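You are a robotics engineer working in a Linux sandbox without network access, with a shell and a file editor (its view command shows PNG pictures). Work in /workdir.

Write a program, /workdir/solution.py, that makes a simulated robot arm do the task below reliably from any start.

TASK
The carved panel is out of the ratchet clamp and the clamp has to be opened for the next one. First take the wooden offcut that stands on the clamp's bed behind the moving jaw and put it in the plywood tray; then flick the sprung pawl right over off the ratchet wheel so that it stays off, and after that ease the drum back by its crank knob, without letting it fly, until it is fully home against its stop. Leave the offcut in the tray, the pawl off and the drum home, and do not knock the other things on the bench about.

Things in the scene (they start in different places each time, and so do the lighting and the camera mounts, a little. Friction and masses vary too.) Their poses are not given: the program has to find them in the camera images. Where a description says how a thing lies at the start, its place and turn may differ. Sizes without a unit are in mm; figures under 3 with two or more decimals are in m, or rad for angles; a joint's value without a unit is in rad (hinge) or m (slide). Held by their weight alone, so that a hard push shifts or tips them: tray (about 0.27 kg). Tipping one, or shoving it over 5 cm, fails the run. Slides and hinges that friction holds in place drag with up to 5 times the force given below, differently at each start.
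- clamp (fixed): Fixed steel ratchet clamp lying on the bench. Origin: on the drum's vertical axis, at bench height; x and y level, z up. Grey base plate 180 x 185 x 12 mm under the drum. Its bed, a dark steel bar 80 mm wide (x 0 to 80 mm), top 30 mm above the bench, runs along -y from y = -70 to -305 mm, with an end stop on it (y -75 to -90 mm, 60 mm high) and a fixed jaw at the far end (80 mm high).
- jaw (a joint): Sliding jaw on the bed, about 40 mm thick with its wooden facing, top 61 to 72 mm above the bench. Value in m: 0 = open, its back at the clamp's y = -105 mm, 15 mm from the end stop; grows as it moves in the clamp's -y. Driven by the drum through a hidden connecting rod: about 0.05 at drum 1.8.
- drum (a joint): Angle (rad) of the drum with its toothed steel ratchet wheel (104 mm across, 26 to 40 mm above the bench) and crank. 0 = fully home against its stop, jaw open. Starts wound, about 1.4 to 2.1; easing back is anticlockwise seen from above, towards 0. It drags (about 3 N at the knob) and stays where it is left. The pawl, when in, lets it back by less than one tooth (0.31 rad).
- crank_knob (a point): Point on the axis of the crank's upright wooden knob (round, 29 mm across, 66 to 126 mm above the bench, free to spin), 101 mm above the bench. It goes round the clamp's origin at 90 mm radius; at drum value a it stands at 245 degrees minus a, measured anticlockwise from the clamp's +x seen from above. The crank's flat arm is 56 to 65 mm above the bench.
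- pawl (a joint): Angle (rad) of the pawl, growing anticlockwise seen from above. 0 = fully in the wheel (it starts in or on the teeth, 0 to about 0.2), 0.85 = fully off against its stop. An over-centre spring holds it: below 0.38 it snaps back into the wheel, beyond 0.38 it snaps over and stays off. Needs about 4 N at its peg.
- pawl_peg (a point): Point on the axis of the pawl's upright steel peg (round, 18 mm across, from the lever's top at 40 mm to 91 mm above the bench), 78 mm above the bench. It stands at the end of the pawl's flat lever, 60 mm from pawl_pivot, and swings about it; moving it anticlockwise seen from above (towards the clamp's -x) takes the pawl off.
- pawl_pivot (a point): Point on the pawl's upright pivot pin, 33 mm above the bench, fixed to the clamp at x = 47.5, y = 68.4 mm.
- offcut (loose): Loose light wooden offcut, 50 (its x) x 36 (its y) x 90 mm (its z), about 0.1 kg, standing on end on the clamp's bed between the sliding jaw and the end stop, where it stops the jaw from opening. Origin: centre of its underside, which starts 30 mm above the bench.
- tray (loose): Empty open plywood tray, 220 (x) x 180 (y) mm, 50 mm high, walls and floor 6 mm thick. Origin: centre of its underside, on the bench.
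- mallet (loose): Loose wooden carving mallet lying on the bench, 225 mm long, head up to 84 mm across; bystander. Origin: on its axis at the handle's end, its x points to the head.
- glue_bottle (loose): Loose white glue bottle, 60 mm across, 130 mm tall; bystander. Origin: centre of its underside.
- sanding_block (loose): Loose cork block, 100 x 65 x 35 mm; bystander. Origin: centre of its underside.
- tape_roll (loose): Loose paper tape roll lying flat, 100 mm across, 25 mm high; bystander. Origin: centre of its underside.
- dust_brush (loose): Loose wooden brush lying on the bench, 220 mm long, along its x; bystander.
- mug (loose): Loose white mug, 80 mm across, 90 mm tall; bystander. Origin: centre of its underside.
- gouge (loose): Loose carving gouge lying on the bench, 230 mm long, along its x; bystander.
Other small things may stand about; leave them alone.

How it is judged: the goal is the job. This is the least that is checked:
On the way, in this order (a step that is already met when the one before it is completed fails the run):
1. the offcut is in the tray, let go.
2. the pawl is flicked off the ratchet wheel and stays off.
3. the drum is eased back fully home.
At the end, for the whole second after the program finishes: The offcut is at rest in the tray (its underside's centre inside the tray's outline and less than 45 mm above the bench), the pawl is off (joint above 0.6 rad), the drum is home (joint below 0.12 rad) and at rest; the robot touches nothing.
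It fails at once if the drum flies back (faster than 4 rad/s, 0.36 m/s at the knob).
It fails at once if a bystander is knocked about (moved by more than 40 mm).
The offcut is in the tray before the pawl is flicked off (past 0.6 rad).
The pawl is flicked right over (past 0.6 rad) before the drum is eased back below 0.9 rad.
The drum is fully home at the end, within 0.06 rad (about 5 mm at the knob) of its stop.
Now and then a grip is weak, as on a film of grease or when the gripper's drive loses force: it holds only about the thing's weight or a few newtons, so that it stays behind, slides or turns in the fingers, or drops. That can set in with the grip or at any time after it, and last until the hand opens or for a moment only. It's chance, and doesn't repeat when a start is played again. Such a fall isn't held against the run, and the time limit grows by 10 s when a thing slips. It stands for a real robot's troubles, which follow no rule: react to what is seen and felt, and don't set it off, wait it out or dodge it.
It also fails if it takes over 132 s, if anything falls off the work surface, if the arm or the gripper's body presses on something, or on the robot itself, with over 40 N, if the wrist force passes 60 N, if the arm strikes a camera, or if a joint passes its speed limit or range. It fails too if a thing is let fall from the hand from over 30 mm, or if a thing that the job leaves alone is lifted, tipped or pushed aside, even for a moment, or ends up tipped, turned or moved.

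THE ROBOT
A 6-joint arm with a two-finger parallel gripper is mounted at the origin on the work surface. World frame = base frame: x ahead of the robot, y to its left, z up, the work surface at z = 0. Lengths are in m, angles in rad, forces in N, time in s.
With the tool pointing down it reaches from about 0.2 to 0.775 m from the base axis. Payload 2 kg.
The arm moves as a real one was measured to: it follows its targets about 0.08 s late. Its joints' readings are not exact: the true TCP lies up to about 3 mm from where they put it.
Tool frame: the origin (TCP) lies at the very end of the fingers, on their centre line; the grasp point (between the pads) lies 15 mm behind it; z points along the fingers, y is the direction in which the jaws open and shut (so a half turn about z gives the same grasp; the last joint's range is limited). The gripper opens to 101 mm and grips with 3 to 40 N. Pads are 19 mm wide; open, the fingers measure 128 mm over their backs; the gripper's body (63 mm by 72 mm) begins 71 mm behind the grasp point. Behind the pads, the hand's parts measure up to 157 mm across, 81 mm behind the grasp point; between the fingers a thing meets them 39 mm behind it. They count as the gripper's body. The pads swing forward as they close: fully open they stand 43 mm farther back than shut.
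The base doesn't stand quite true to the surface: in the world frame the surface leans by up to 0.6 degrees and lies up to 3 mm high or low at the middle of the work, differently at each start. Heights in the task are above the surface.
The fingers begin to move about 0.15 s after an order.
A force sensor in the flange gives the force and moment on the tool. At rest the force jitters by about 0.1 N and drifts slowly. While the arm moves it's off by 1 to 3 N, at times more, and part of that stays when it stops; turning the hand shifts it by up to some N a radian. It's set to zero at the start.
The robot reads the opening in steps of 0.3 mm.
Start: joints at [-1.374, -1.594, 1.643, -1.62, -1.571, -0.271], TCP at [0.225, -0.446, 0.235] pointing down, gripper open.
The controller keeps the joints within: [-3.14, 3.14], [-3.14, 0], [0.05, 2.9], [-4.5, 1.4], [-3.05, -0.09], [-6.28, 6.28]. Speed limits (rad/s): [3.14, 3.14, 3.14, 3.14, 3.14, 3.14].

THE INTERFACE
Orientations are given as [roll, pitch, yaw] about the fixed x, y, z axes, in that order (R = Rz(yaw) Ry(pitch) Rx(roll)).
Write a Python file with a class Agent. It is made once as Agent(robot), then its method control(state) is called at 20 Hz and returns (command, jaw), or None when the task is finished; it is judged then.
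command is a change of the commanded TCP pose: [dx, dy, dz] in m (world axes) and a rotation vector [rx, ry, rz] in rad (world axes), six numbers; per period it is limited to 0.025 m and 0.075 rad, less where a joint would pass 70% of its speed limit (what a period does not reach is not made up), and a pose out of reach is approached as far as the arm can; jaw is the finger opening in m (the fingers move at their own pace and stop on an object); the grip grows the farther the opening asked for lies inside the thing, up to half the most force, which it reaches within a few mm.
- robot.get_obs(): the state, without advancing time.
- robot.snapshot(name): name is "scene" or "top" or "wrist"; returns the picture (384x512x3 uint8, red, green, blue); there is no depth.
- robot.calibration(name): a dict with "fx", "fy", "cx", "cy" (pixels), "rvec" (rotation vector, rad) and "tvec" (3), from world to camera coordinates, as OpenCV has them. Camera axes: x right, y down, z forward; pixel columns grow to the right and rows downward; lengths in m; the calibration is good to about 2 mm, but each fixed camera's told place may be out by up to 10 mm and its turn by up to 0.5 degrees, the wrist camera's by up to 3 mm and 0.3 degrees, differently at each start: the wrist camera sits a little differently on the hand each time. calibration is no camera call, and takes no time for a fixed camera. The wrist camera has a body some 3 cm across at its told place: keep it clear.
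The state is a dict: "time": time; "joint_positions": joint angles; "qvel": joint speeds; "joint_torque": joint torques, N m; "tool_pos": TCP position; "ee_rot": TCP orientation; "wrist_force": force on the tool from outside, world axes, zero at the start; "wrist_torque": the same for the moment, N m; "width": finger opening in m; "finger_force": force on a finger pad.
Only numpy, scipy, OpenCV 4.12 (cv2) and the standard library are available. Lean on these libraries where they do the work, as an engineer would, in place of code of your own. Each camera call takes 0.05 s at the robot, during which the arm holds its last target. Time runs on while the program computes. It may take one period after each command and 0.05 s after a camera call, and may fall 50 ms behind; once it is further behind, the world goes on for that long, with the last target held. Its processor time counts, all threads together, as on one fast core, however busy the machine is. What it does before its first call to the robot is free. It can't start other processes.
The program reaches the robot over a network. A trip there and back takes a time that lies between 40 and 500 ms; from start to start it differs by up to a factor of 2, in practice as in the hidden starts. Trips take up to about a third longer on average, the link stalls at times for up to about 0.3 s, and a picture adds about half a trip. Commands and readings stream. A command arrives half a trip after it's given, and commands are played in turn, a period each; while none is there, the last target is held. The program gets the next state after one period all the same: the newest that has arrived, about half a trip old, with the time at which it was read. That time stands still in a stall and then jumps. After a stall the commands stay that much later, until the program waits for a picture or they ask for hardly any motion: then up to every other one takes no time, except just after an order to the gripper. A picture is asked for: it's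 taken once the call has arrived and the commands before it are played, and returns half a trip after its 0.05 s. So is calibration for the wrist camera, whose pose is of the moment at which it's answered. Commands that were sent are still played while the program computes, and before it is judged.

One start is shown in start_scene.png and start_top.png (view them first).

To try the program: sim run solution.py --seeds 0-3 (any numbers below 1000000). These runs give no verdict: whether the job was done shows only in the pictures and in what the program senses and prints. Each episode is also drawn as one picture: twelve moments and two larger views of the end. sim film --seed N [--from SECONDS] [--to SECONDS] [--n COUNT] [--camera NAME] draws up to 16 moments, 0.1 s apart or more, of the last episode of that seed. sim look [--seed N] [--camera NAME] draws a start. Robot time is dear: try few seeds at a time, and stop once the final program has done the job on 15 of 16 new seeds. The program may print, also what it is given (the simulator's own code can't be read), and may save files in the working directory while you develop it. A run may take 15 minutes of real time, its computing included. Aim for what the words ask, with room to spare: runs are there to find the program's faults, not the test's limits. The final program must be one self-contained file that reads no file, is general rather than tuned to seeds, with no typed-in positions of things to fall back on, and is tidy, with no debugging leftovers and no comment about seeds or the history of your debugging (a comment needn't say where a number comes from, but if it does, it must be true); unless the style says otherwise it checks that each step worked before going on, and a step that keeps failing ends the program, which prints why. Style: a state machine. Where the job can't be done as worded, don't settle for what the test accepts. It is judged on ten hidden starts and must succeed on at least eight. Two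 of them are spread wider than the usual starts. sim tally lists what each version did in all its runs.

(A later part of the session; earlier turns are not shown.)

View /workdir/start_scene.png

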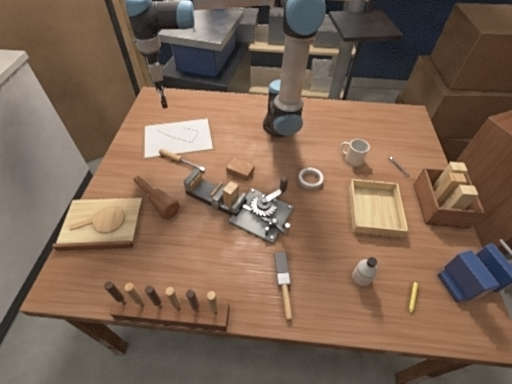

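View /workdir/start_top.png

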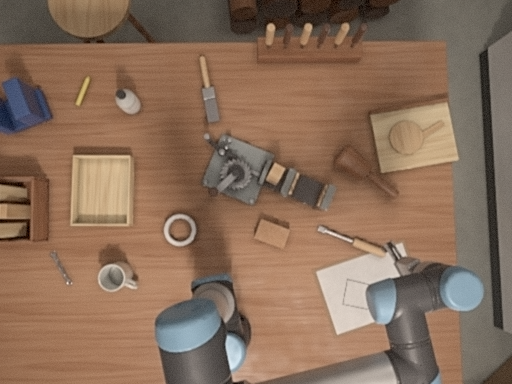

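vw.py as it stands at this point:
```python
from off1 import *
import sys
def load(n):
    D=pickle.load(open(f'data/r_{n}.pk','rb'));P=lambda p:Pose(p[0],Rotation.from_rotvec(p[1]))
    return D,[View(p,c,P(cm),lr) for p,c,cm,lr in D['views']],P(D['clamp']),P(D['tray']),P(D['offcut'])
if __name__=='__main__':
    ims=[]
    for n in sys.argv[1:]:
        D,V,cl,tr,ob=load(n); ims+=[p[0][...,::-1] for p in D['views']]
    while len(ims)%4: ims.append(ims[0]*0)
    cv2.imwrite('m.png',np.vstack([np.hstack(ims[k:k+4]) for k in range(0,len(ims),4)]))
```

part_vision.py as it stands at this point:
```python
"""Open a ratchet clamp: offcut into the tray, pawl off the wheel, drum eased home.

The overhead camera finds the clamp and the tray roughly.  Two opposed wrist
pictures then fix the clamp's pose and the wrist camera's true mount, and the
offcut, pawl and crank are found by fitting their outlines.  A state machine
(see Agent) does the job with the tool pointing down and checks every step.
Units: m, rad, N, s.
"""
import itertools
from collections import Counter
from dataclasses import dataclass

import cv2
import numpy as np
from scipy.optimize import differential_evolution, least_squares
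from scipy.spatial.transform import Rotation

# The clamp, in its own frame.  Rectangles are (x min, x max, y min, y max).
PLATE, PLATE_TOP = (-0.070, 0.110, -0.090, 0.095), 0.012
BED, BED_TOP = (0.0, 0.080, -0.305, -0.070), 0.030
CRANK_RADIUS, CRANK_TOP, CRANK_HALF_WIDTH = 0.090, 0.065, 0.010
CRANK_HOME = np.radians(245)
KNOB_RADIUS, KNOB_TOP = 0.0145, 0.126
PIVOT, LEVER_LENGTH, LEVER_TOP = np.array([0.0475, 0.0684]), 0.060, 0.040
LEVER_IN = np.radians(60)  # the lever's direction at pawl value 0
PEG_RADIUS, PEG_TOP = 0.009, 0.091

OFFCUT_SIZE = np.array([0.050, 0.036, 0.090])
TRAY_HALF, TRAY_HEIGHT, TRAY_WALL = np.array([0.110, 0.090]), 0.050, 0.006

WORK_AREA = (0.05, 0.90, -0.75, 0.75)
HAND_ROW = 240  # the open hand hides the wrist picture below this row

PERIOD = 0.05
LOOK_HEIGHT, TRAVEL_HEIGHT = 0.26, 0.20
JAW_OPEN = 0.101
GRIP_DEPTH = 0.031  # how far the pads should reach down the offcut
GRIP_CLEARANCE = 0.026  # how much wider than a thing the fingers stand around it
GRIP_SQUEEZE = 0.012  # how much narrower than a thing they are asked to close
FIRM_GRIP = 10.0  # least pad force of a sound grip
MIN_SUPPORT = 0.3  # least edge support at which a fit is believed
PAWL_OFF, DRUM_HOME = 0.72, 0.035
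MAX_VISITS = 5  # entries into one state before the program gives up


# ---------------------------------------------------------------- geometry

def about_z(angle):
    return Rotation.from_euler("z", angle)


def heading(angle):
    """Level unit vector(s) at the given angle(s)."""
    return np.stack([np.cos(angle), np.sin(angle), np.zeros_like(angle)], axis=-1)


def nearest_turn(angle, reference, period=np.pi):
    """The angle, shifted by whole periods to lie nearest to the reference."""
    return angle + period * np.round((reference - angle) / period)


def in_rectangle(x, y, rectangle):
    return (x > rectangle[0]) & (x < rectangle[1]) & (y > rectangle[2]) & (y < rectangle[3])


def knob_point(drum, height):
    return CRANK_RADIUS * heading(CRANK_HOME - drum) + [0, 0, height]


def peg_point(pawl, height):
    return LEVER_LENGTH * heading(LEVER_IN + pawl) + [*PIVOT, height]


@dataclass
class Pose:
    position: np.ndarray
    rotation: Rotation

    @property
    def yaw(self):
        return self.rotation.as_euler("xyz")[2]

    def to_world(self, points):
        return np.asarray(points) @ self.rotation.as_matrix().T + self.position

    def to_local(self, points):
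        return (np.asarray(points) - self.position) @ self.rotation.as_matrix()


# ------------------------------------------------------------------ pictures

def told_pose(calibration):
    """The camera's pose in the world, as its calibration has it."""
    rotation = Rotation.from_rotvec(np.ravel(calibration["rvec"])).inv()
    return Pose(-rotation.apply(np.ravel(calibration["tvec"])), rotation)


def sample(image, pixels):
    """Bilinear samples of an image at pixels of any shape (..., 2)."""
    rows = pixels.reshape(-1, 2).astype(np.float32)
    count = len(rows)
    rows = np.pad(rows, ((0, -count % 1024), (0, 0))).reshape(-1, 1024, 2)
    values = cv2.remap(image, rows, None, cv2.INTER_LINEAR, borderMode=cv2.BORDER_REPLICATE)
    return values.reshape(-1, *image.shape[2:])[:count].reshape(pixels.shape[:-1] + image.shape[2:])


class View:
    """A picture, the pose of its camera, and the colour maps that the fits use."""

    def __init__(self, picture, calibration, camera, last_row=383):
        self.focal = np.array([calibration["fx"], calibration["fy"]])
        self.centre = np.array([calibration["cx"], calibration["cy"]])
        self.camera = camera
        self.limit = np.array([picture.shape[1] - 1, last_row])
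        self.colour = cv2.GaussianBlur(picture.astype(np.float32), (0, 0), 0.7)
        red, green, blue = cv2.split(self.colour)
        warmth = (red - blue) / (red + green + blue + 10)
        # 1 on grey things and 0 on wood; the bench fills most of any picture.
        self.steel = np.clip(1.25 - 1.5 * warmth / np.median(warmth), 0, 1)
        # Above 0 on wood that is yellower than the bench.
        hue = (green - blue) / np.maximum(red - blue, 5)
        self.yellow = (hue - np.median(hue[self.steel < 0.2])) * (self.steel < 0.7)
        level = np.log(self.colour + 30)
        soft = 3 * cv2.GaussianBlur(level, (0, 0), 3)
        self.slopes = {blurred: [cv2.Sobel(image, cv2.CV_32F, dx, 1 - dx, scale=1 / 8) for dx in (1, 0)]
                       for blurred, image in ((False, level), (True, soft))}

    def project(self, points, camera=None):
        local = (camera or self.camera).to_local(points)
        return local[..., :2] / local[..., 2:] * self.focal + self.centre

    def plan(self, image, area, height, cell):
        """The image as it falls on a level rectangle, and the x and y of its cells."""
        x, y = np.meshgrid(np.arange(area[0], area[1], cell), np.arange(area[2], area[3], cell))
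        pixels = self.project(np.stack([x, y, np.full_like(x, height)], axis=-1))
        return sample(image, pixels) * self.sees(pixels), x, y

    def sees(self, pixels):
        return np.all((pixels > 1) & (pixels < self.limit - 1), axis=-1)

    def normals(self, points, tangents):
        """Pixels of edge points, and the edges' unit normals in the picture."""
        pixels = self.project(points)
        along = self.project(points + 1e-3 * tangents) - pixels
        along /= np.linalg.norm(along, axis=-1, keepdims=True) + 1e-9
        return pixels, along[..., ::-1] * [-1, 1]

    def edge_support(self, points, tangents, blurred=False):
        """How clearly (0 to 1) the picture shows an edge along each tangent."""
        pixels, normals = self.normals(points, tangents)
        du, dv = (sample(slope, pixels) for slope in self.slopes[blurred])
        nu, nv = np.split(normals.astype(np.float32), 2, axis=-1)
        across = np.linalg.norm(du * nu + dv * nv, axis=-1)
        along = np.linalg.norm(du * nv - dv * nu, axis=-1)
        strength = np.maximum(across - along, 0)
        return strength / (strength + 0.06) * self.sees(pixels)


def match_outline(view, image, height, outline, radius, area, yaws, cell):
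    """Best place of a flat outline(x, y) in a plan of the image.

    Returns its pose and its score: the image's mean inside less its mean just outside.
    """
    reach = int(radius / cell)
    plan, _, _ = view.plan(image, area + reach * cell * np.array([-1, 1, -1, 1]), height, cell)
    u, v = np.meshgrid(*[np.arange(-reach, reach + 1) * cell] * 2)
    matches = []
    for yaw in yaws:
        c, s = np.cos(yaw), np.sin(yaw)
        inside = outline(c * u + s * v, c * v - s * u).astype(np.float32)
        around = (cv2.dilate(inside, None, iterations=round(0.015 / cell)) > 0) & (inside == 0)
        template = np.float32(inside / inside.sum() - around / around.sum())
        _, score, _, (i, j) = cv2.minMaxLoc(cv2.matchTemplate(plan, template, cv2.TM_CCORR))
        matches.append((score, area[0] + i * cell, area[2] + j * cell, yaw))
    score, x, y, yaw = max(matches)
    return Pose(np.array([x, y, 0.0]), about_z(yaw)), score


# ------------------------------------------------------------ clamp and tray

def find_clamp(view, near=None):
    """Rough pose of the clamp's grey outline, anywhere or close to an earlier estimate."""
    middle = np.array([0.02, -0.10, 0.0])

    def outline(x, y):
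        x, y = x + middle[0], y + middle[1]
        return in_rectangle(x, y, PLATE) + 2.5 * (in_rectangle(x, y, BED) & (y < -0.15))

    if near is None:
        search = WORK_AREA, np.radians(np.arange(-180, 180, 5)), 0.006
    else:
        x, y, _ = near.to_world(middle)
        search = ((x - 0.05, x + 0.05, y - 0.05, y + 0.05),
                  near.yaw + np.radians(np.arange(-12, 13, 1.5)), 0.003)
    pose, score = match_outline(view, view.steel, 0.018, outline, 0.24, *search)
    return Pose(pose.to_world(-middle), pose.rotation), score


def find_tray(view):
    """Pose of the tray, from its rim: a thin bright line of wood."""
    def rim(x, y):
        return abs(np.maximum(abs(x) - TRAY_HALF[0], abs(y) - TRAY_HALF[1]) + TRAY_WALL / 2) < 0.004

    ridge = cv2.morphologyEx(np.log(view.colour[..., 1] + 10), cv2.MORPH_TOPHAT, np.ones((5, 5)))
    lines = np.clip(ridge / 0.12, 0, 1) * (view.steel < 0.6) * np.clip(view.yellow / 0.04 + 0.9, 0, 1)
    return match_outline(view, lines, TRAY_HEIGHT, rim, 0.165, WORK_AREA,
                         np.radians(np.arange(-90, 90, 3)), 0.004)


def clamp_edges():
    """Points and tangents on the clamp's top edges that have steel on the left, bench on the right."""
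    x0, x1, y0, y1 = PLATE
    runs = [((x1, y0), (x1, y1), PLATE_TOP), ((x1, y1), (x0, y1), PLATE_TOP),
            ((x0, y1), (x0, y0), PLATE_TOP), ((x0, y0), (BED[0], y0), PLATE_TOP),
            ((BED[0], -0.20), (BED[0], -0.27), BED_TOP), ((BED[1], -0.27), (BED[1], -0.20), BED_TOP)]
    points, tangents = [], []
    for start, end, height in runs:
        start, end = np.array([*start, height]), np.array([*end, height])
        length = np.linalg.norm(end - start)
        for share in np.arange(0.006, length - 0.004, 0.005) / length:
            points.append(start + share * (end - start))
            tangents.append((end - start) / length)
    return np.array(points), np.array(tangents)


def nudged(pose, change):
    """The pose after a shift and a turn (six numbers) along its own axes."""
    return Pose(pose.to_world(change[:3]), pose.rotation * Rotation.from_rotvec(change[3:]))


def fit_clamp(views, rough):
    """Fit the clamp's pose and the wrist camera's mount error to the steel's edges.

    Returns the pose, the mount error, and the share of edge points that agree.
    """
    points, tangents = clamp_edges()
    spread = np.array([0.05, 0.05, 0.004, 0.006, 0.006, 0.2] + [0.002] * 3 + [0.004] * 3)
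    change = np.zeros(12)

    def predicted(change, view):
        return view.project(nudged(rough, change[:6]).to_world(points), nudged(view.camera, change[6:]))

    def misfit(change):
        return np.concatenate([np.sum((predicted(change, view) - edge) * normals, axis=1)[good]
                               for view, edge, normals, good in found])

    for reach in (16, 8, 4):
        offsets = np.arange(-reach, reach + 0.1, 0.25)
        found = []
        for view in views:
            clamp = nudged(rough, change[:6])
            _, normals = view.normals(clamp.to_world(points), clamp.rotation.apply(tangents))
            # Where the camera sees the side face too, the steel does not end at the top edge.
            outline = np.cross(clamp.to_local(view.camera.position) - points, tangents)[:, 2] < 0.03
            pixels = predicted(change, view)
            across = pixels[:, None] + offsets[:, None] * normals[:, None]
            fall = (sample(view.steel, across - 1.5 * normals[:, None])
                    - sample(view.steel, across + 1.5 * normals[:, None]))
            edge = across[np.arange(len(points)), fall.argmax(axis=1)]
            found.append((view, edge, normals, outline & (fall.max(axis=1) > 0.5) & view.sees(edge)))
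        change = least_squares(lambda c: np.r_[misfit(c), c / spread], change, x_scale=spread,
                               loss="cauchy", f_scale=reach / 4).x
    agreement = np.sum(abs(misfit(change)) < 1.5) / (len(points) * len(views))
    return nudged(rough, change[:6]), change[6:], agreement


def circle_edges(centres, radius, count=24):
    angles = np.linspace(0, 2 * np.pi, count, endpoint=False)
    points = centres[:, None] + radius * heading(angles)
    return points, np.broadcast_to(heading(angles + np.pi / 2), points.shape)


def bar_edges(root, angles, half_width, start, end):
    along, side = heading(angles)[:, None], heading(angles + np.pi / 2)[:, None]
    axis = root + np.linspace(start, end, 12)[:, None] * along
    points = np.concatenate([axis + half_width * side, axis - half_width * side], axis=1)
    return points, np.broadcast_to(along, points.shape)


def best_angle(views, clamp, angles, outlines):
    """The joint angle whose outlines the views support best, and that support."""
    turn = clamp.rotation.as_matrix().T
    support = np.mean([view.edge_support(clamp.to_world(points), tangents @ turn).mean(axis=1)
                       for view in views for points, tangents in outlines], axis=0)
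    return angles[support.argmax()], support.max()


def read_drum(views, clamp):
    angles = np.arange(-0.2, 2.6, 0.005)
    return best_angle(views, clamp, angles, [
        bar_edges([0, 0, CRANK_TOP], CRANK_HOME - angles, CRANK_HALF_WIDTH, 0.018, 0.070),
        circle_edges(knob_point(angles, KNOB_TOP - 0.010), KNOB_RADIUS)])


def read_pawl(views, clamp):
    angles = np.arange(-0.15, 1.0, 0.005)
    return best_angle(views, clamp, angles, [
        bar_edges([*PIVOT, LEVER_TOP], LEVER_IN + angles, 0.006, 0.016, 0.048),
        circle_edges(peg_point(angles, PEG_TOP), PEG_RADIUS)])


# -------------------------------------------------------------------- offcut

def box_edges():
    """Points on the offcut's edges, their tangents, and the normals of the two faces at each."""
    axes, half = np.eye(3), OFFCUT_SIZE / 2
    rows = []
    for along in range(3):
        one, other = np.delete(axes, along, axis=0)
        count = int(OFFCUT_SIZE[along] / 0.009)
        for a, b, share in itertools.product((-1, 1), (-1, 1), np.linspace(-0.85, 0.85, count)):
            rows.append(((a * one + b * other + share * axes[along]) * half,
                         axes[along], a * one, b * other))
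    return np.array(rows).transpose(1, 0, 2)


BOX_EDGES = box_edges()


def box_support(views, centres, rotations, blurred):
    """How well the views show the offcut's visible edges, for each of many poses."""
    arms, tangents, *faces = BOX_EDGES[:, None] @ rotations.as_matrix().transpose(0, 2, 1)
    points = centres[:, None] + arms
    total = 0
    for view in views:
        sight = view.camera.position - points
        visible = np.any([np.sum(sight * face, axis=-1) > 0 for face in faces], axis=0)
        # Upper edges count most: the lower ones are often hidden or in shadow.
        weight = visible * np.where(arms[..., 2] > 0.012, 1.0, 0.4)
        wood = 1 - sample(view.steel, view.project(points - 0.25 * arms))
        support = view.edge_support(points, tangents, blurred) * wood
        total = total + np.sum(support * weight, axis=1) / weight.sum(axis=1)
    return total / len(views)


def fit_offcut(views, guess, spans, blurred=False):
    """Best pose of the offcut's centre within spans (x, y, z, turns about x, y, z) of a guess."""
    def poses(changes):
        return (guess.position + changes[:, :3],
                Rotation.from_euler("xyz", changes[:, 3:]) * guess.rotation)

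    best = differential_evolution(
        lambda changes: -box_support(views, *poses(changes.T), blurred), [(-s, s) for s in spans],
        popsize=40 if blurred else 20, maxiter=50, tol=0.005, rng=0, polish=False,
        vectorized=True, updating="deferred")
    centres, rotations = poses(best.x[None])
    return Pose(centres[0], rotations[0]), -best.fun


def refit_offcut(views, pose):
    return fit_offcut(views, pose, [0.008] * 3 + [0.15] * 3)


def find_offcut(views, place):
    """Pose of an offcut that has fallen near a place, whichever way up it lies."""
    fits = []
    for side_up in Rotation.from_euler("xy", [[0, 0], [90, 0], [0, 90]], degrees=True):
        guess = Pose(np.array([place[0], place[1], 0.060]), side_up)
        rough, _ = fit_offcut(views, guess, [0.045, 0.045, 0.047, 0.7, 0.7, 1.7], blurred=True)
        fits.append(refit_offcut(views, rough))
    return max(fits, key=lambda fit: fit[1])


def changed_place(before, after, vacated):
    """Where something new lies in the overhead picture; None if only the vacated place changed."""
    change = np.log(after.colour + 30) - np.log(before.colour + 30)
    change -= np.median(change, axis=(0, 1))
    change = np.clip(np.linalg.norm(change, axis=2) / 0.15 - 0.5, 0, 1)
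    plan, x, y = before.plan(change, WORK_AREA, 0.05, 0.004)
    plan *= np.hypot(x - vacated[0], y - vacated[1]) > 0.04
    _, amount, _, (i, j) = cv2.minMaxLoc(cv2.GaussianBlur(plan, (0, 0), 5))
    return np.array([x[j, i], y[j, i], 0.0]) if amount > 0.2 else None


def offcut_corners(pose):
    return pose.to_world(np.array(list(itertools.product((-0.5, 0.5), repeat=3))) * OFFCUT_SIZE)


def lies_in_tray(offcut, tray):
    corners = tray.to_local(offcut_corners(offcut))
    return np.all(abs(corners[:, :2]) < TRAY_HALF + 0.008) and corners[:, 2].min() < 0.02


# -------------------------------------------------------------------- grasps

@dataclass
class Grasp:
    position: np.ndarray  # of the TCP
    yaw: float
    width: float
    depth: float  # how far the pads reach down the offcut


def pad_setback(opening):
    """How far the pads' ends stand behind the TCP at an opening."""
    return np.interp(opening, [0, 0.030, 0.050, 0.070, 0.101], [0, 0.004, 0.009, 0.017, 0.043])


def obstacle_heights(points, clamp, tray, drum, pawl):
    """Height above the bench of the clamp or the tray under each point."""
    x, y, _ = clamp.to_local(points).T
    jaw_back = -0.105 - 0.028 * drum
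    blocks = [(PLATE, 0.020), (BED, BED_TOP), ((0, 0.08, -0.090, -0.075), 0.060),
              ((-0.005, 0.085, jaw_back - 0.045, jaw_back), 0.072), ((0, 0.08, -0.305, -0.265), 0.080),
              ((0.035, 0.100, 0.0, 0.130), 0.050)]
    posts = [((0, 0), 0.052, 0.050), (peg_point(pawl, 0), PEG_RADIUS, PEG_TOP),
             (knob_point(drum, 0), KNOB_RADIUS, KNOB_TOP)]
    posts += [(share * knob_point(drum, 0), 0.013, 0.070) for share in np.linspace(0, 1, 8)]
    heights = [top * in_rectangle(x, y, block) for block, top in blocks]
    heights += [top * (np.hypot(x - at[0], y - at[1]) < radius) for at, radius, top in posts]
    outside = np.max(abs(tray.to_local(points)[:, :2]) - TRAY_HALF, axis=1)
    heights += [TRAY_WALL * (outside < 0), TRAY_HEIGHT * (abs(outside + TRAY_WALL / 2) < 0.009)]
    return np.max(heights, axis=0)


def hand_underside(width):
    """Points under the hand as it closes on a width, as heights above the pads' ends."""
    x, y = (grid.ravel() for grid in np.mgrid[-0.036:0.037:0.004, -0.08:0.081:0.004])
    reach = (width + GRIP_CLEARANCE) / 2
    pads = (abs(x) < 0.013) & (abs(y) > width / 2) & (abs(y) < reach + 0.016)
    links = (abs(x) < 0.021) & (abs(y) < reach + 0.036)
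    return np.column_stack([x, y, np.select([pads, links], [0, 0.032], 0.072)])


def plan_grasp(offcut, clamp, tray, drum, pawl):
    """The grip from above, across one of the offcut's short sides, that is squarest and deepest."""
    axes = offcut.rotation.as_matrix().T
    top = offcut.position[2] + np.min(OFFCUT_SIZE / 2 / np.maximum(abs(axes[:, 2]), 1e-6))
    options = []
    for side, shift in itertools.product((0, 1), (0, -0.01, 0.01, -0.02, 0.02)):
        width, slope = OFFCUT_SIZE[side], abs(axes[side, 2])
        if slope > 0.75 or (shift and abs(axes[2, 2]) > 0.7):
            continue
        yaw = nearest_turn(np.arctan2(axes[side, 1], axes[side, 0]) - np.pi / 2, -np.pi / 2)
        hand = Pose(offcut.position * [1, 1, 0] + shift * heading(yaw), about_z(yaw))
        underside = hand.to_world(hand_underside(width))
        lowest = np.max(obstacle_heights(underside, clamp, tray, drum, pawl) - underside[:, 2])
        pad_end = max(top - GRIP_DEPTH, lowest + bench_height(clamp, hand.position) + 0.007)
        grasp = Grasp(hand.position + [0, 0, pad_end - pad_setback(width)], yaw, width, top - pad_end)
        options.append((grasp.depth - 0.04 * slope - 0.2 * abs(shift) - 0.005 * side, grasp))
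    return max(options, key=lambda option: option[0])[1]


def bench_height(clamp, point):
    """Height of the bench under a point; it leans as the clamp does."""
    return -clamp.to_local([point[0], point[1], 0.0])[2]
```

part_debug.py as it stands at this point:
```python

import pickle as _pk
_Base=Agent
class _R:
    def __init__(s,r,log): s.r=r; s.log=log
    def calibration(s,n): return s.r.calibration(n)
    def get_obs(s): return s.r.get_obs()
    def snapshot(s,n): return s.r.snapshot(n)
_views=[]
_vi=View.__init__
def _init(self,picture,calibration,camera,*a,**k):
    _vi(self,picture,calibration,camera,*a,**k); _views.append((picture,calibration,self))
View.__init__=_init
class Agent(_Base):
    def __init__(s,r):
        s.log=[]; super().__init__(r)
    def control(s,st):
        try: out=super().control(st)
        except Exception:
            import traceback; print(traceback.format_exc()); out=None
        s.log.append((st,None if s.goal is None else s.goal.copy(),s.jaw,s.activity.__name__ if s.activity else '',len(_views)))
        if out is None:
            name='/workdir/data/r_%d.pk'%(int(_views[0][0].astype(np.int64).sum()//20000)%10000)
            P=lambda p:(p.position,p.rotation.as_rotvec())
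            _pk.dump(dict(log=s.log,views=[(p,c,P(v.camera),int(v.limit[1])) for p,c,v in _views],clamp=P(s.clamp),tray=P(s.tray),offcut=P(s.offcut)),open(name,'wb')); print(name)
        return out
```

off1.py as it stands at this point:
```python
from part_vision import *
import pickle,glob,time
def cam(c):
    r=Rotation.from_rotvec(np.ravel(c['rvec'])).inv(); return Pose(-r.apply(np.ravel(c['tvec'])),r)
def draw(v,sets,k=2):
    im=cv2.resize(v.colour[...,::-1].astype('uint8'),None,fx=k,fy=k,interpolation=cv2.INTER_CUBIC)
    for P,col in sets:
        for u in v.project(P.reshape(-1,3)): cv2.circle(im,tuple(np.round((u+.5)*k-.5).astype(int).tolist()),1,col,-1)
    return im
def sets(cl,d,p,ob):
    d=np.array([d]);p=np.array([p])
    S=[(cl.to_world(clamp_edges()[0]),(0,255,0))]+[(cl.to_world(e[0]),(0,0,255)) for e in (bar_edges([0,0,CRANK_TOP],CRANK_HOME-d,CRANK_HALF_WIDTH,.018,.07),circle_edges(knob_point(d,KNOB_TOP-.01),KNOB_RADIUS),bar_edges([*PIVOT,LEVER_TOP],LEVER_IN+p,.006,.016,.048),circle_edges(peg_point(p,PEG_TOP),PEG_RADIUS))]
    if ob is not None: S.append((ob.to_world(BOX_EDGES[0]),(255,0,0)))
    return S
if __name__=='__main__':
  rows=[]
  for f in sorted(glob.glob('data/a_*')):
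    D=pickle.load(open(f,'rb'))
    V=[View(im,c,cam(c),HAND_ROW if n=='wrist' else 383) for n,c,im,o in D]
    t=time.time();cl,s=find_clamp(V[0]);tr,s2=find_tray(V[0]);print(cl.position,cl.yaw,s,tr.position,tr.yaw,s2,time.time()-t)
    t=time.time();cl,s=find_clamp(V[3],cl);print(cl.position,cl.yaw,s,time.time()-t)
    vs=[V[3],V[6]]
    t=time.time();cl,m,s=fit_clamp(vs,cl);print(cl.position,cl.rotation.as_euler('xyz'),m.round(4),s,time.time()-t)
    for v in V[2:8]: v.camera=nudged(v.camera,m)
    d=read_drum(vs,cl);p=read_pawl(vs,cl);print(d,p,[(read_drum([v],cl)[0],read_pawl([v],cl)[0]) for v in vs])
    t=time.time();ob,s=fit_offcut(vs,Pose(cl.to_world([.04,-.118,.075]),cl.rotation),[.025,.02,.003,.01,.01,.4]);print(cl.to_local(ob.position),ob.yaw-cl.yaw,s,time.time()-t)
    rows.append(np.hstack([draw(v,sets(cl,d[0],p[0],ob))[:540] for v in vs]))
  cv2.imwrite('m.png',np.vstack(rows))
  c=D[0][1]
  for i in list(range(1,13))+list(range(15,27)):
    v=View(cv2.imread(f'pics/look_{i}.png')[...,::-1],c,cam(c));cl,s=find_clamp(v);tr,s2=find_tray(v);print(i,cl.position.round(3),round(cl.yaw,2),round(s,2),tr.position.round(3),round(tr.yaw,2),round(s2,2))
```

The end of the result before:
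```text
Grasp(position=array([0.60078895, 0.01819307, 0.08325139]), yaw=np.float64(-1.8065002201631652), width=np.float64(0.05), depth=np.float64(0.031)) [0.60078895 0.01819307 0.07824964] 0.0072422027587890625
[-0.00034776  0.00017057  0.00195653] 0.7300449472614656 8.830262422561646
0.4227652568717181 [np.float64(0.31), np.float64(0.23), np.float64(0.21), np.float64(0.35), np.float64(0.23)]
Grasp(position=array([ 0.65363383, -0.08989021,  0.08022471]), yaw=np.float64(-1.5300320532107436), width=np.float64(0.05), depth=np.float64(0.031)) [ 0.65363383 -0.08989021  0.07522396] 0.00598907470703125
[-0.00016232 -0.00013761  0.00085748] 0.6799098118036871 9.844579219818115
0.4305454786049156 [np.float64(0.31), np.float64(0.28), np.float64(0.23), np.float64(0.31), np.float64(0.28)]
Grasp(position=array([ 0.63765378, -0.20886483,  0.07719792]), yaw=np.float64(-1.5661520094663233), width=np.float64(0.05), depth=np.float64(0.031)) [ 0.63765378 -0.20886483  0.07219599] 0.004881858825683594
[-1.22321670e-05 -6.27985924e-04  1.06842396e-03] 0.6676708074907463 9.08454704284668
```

```bash
cd /workdir; python3 - <<'E'
s=open('part_vision.py').read()
a=s.index("    def project(self");b=s.index("    def plan(self")
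s=s[:a]+'''    def project(self, points, camera=None):
        x, y, z = (camera or self.camera).to_local(np.reshape(points, (-1, 3))).T
        pixels = np.column_stack([x / z * self.focal[0] + self.centre[0],
                                  y / z * self.focal[1] + self.centre[1]])
        return pixels.reshape(*np.shape(points)[:-1], 2)

'''+s[b:]
s=s.replace('''        return np.all((pixels > 1) & (pixels < self.limit - 1), axis=-1)''','''        return in_rectangle(pixels[..., 0], pixels[..., 1], self.clear_part)''')
s=s.replace("self.limit = np.array([picture.shape[1] - 1, last_row])","self.clear_part = (1, picture.shape[1] - 2, 1, last_row)").replace("last_row=383","last_row=382")
s=s.replace('''        along /= np.linalg.norm(along, axis=-1, keepdims=True) + 1e-9
        return pixels, along[..., ::-1] * [-1, 1]''','''        length = np.hypot(along[..., 0], along[..., 1]) + 1e-9
        return pixels, np.stack([-along[..., 1] / length, along[..., 0] / length], axis=-1)''')
a=s.index("        du, dv = (sample");b=s.index("        return strength / (")
s=s[:a]+'''        uu, uv, vv = np.moveaxis(sample(self.structure[blurred], pixels), -1, 0)
        nu, nv = np.moveaxis(normals.astype(np.float32), -1, 0)
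        across = nu * nu * uu + 2 * nu * nv * uv + nv * nv * vv
        strength = np.maximum(np.sqrt(abs(across)) - np.sqrt(abs(uu + vv - across)), 0)
'''+s[b:]
a=s.index("        soft = 3 *");b=s.index("    def project(self")
s=s[:a]+'''        self.structure = {False: structure_tensor(level),
                          True: structure_tensor(3 * cv2.GaussianBlur(level, (0, 0), 3))}

'''+s[b:]
s=s.replace('''class View:''','''def structure_tensor(image):
    """Products (uu, uv, vv) of a colour image's slopes, summed over its channels."""
    du, dv = (cv2.Sobel(image, cv2.CV_32F, dx, 1 - dx, scale=1 / 8) for dx in (1, 0))
    return cv2.merge([np.sum(product, axis=2) for product in (du * du, du * dv, dv * dv)])


class View:''')
a=s.index("def box_edges");b=s.index("def fit_offcut")
s=s[:a]+'''def box_edges():
    """The offcut's twelve edges: middles, half lengths as vectors, and the normals of their two faces."""
    axes, half = np.eye(3), OFFCUT_SIZE / 2
    rows = []
    for along, a, b in itertools.product(range(3), (-1, 1), (-1, 1)):
        one, other = np.delete(axes, along, axis=0)
        rows.append(((a * one + b * other) * half, axes[along] * half, a * one, b * other))
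    return np.array(rows).transpose(1, 0, 2)


def box_support(views, centres, rotations, blurred):
    """How well the views show the offcut's visible edges, for each of many poses.

    A geometric mean over the edges, so that wood grain along a few of them does not pass for a box.
    """
    arms, halves, *faces = box_edges()[:, None] @ rotations.as_matrix().transpose(0, 2, 1)
    middles = centres[:, None] + arms
    shares = np.linspace(-0.8, 0.8, 3 if blurred else 6)[:, None]
    total = 0
    for view in views:
        sight = view.camera.position - middles
        visible = np.any([np.sum(sight * face, axis=-1) > 0 for face in faces], axis=0)
        points = middles[visible][:, None] + shares * halves[visible][:, None]
        wood = 1 - sample(view.steel, view.project((middles - 0.25 * arms)[visible]))
        support = np.zeros(visible.shape)
        support[visible] = wood * view.edge_support(points, halves[visible][:, None], blurred).mean(axis=1)
        # Upper edges count most: the lower ones are often hidden or in shadow.
        weight = visible * np.where(arms[..., 2] > 0.012, 1.0, 0.4)
        total = total + np.average(np.log(support + 0.1), weights=weight, axis=1)
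    return np.exp(total / len(views)) - 0.1


'''+s[b:]
open('part_vision.py','w').write(s)
E
sed -i 's/int(v.limit\[1\])/int(v.clear_part[3])/' part_debug.py
sed -i 's/ob.to_world(BOX_EDGES\[0\])/ob.to_world(boxpts())/; s/^def sets/def boxpts():\n    m,h,_,_=box_edges(); return (m[:,None]+np.linspace(-1,1,8)[:,None]*h[:,None]).reshape(-1,3)\ndef sets/' off1.py
cat > t1.py <<'E'
from vw import *
for n in (3627,3440,3378):
    D,V,cl,tr,ob=load(n)
    t=time.time();p,s=find_offcut(V[1:3],ob.position+[.01,.02,0]);print(p.position-ob.position,s,time.time()-t)
    if len(V)>3:
        print(fit_offcut([V[3]],Pose(tr.position+[0,0,.053],ob.rotation),[.015]*3+[.15]*3)[1],[round(fit_offcut([V[3]],Pose(tr.position+[a,b,.053],ob.rotation),[.008]*3+[.15]*3)[1],2) for a,b in ((.06,0),(-.06,0),(0,.05),(0,-.05),(.06,.04))])
E
python3 t1.py
```

```text
[-0.00669517 -0.00148217 -0.00173511] 0.4468853511176125 4.43480920791626
0.356145835078748 [np.float64(0.2), np.float64(0.2), np.float64(0.16), np.float64(0.16), np.float64(0.19)]
[ 5.91446605e-05 -2.70468925e-04  9.99582770e-05] 0.650485668783334 4.166954517364502
0.3517775812570786 [np.float64(0.29), np.float64(0.25), np.float64(0.14), np.float64(0.17), np.float64(0.24)]
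[ 0.00191833 -0.00214106  0.00179425] 0.46517309869873913 4.201263904571533
```

```bash
cd /workdir; cat part_vision.py part_agent.py part_drop.py part_debug.py > drop.py; sim run drop.py --seeds 3-8
```

```text
seed 3: ran (57.53 s, 1.32 s of it while the program computed)
  peaks (forces smoothed over 0.04 s; joint_speed as a share of its limit): {'wrist_N': 10.28, 'joint_speed': 0.45}
  printed:
      0.0 s  clamp and tray seen (clamp 0.65, tray 0.32) -> measure_clamp
      8.4 s  clamp measured (0.84), drum 1.81, pawl 0.12, offcut seen (0.71) -> grip_offcut
     15.5 s  offcut gripped (49.7 mm, 22 N) -> carry
    DROP 0.25145538819083413
     18.3 s  the offcut slipped out of the fingers -> search_offcut
     30.5 s  offcut found at [0.709 0.023 0.048] (0.70) -> grip_offcut
     38.7 s  offcut gripped (49.7 mm, 22 N) -> carry
     43.1 s  offcut over the tray (49.7 mm, 21 N) -> set_down
     53.1 s  offcut set down -6 mm from the expected height -> check_offcut
     55.2 s  offcut seen in the tray (0.43) -> flick_pawl
     55.8 s  test ends -> end
    /workdir/data/r_3404.pk
seed 4: ran (57.17 s, 1.77 s of it while the program computed)
  peaks (forces smoothed over 0.04 s; joint_speed as a share of its limit): {'wrist_N': 12.27, 'joint_speed': 0.48}
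  printed:
      0.0 s  clamp and tray seen (clamp 0.67, tray 0.58) -> measure_clamp
      8.4 s  clamp measured (0.80), drum 1.66, pawl 0.07, offcut seen (0.70) -> grip_offcut
     15.1 s  offcut gripped (49.7 mm, 22 N) -> carry
    DROP 0.1704776404758377
     17.4 s  the offcut slipped out of the fingers -> search_offcut
     27.8 s  offcut found at [ 0.465 -0.187  0.018] (0.64) -> grip_offcut
     37.2 s  offcut gripped (49.7 mm, 21 N) -> carry
     42.5 s  offcut over the tray (49.7 mm, 21 N) -> set_down
     52.4 s  offcut set down -7 mm from the expected height -> check_offcut
     54.8 s  offcut seen in the tray (0.42) -> flick_pawl
     55.5 s  test ends -> end
    /workdir/data/r_3625.pk
seed 5: ran (50.58 s, 1.35 s of it while the program computed)
  peaks (forces smoothed over 0.04 s; joint_speed as a share of its limit): {'wrist_N': 6.78, 'joint_speed': 0.5}
  printed:
      0.0 s  clamp and tray seen (clamp 0.70, tray 0.54) -> measure_clamp
      8.2 s  clamp measured (0.83), drum 1.91, pawl 0.05, offcut seen (0.67) -> grip_offcut
     14.6 s  offcut gripped (49.7 mm, 22 N) -> carry
    DROP 0.6963312370412496
     17.5 s  the offcut slipped out of the fingers -> search_offcut
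     29.3 s  offcut found at [0.426 0.195 0.025] (0.59) -> grip_offcut
     36.2 s  offcut gripped (49.7 mm, 22 N) -> carry
     40.5 s  offcut over the tray (49.7 mm, 22 N) -> set_down
     46.4 s  offcut set down -1 mm from the expected height -> check_offcut
     48.6 s  offcut seen in the tray (0.45) -> flick_pawl
     49.1 s  test ends -> end
    /workdir/data/r_3353.pk
seed 6: ran (32.91 s, 1.32 s of it while the program computed)
  peaks (forces smoothed over 0.04 s; joint_speed as a share of its limit): {'wrist_N': 3.4, 'joint_speed': 0.46}
  printed:
      0.0 s  clamp and tray seen (clamp 0.61, tray 0.58) -> measure_clamp
      8.3 s  clamp measured (0.81), drum 1.80, pawl 0.12, offcut seen (0.72) -> grip_offcut
     14.9 s  offcut gripped (49.7 mm, 21 N) -> carry
    DROP 0.5707798738787915
     17.9 s  the offcut slipped out of the fingers -> search_offcut
     30.0 s  offcut found at [0.417 0.191 0.022] (0.79) -> grip_offcut
     30.0 s  FAILED: the offcut lies where the fingers cannot reach it -> end
    /workdir/data/r_3454.pk
seed 7: ran (55.03 s, 1.3 s of it while the program computed)
  peaks (forces smoothed over 0.04 s; joint_speed as a share of its limit): {'wrist_N': 8.32, 'joint_speed': 0.5}
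  printed:
      0.0 s  clamp and tray seen (clamp 0.69, tray 0.59) -> measure_clamp
      9.1 s  clamp measured (0.82), drum 1.89, pawl 0.14, offcut seen (0.74) -> grip_offcut
     16.1 s  offcut gripped (49.7 mm, 22 N) -> carry
    DROP 0.1238092105306805
     17.6 s  the offcut slipped out of the fingers -> search_offcut
     29.4 s  offcut found at [0.711 0.027 0.029] (0.64) -> grip_offcut
     38.3 s  offcut gripped (35.8 mm, 20 N) -> carry
     42.9 s  offcut over the tray (35.8 mm, 20 N) -> set_down
     50.4 s  offcut set down -1 mm from the expected height -> check_offcut
     52.7 s  offcut seen in the tray (0.58) -> flick_pawl
     53.4 s  test ends -> end
    /workdir/data/r_3509.pk
seed 8: ran (53.29 s, 1.07 s of it while the program computed)
  peaks (forces smoothed over 0.04 s; joint_speed as a share of its limit): {'wrist_N': 18.79, 'joint_speed': 0.47}
  printed:
      0.0 s  clamp and tray seen (clamp 0.71, tray 0.61) -> measure_clamp
      9.0 s  clamp measured (0.85), drum 1.65, pawl 0.05, offcut seen (0.60) -> grip_offcut
     15.8 s  offcut gripped (49.7 mm, 22 N) -> carry
    DROP 0.011109421344372095
     17.3 s  the offcut slipped out of the fingers -> search_offcut
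     28.6 s  offcut found at [ 0.491 -0.003  0.026] (0.57) -> grip_offcut
     35.8 s  offcut gripped (35.5 mm, 20 N) -> carry
     40.3 s  offcut over the tray (35.5 mm, 20 N) -> set_down
     48.6 s  offcut set down -2 mm from the expected height -> check_offcut
     51.0 s  offcut seen in the tray (0.51) -> flick_pawl
     51.6 s  test ends -> end
    /workdir/data/r_3613.pk
seed 3 drawn, picture: /workdir/pics/film_13_3.png
seed 4 drawn, picture: /workdir/pics/film_13_4.png
seed 5 drawn, picture: /workdir/pics/film_13_5.png
seed 6 drawn, picture: /workdir/pics/film_13_6.png
seed 7 drawn, picture: /workdir/pics/film_13_7.png
seed 8 drawn, picture: /workdir/pics/film_13_8.png
6 run
```

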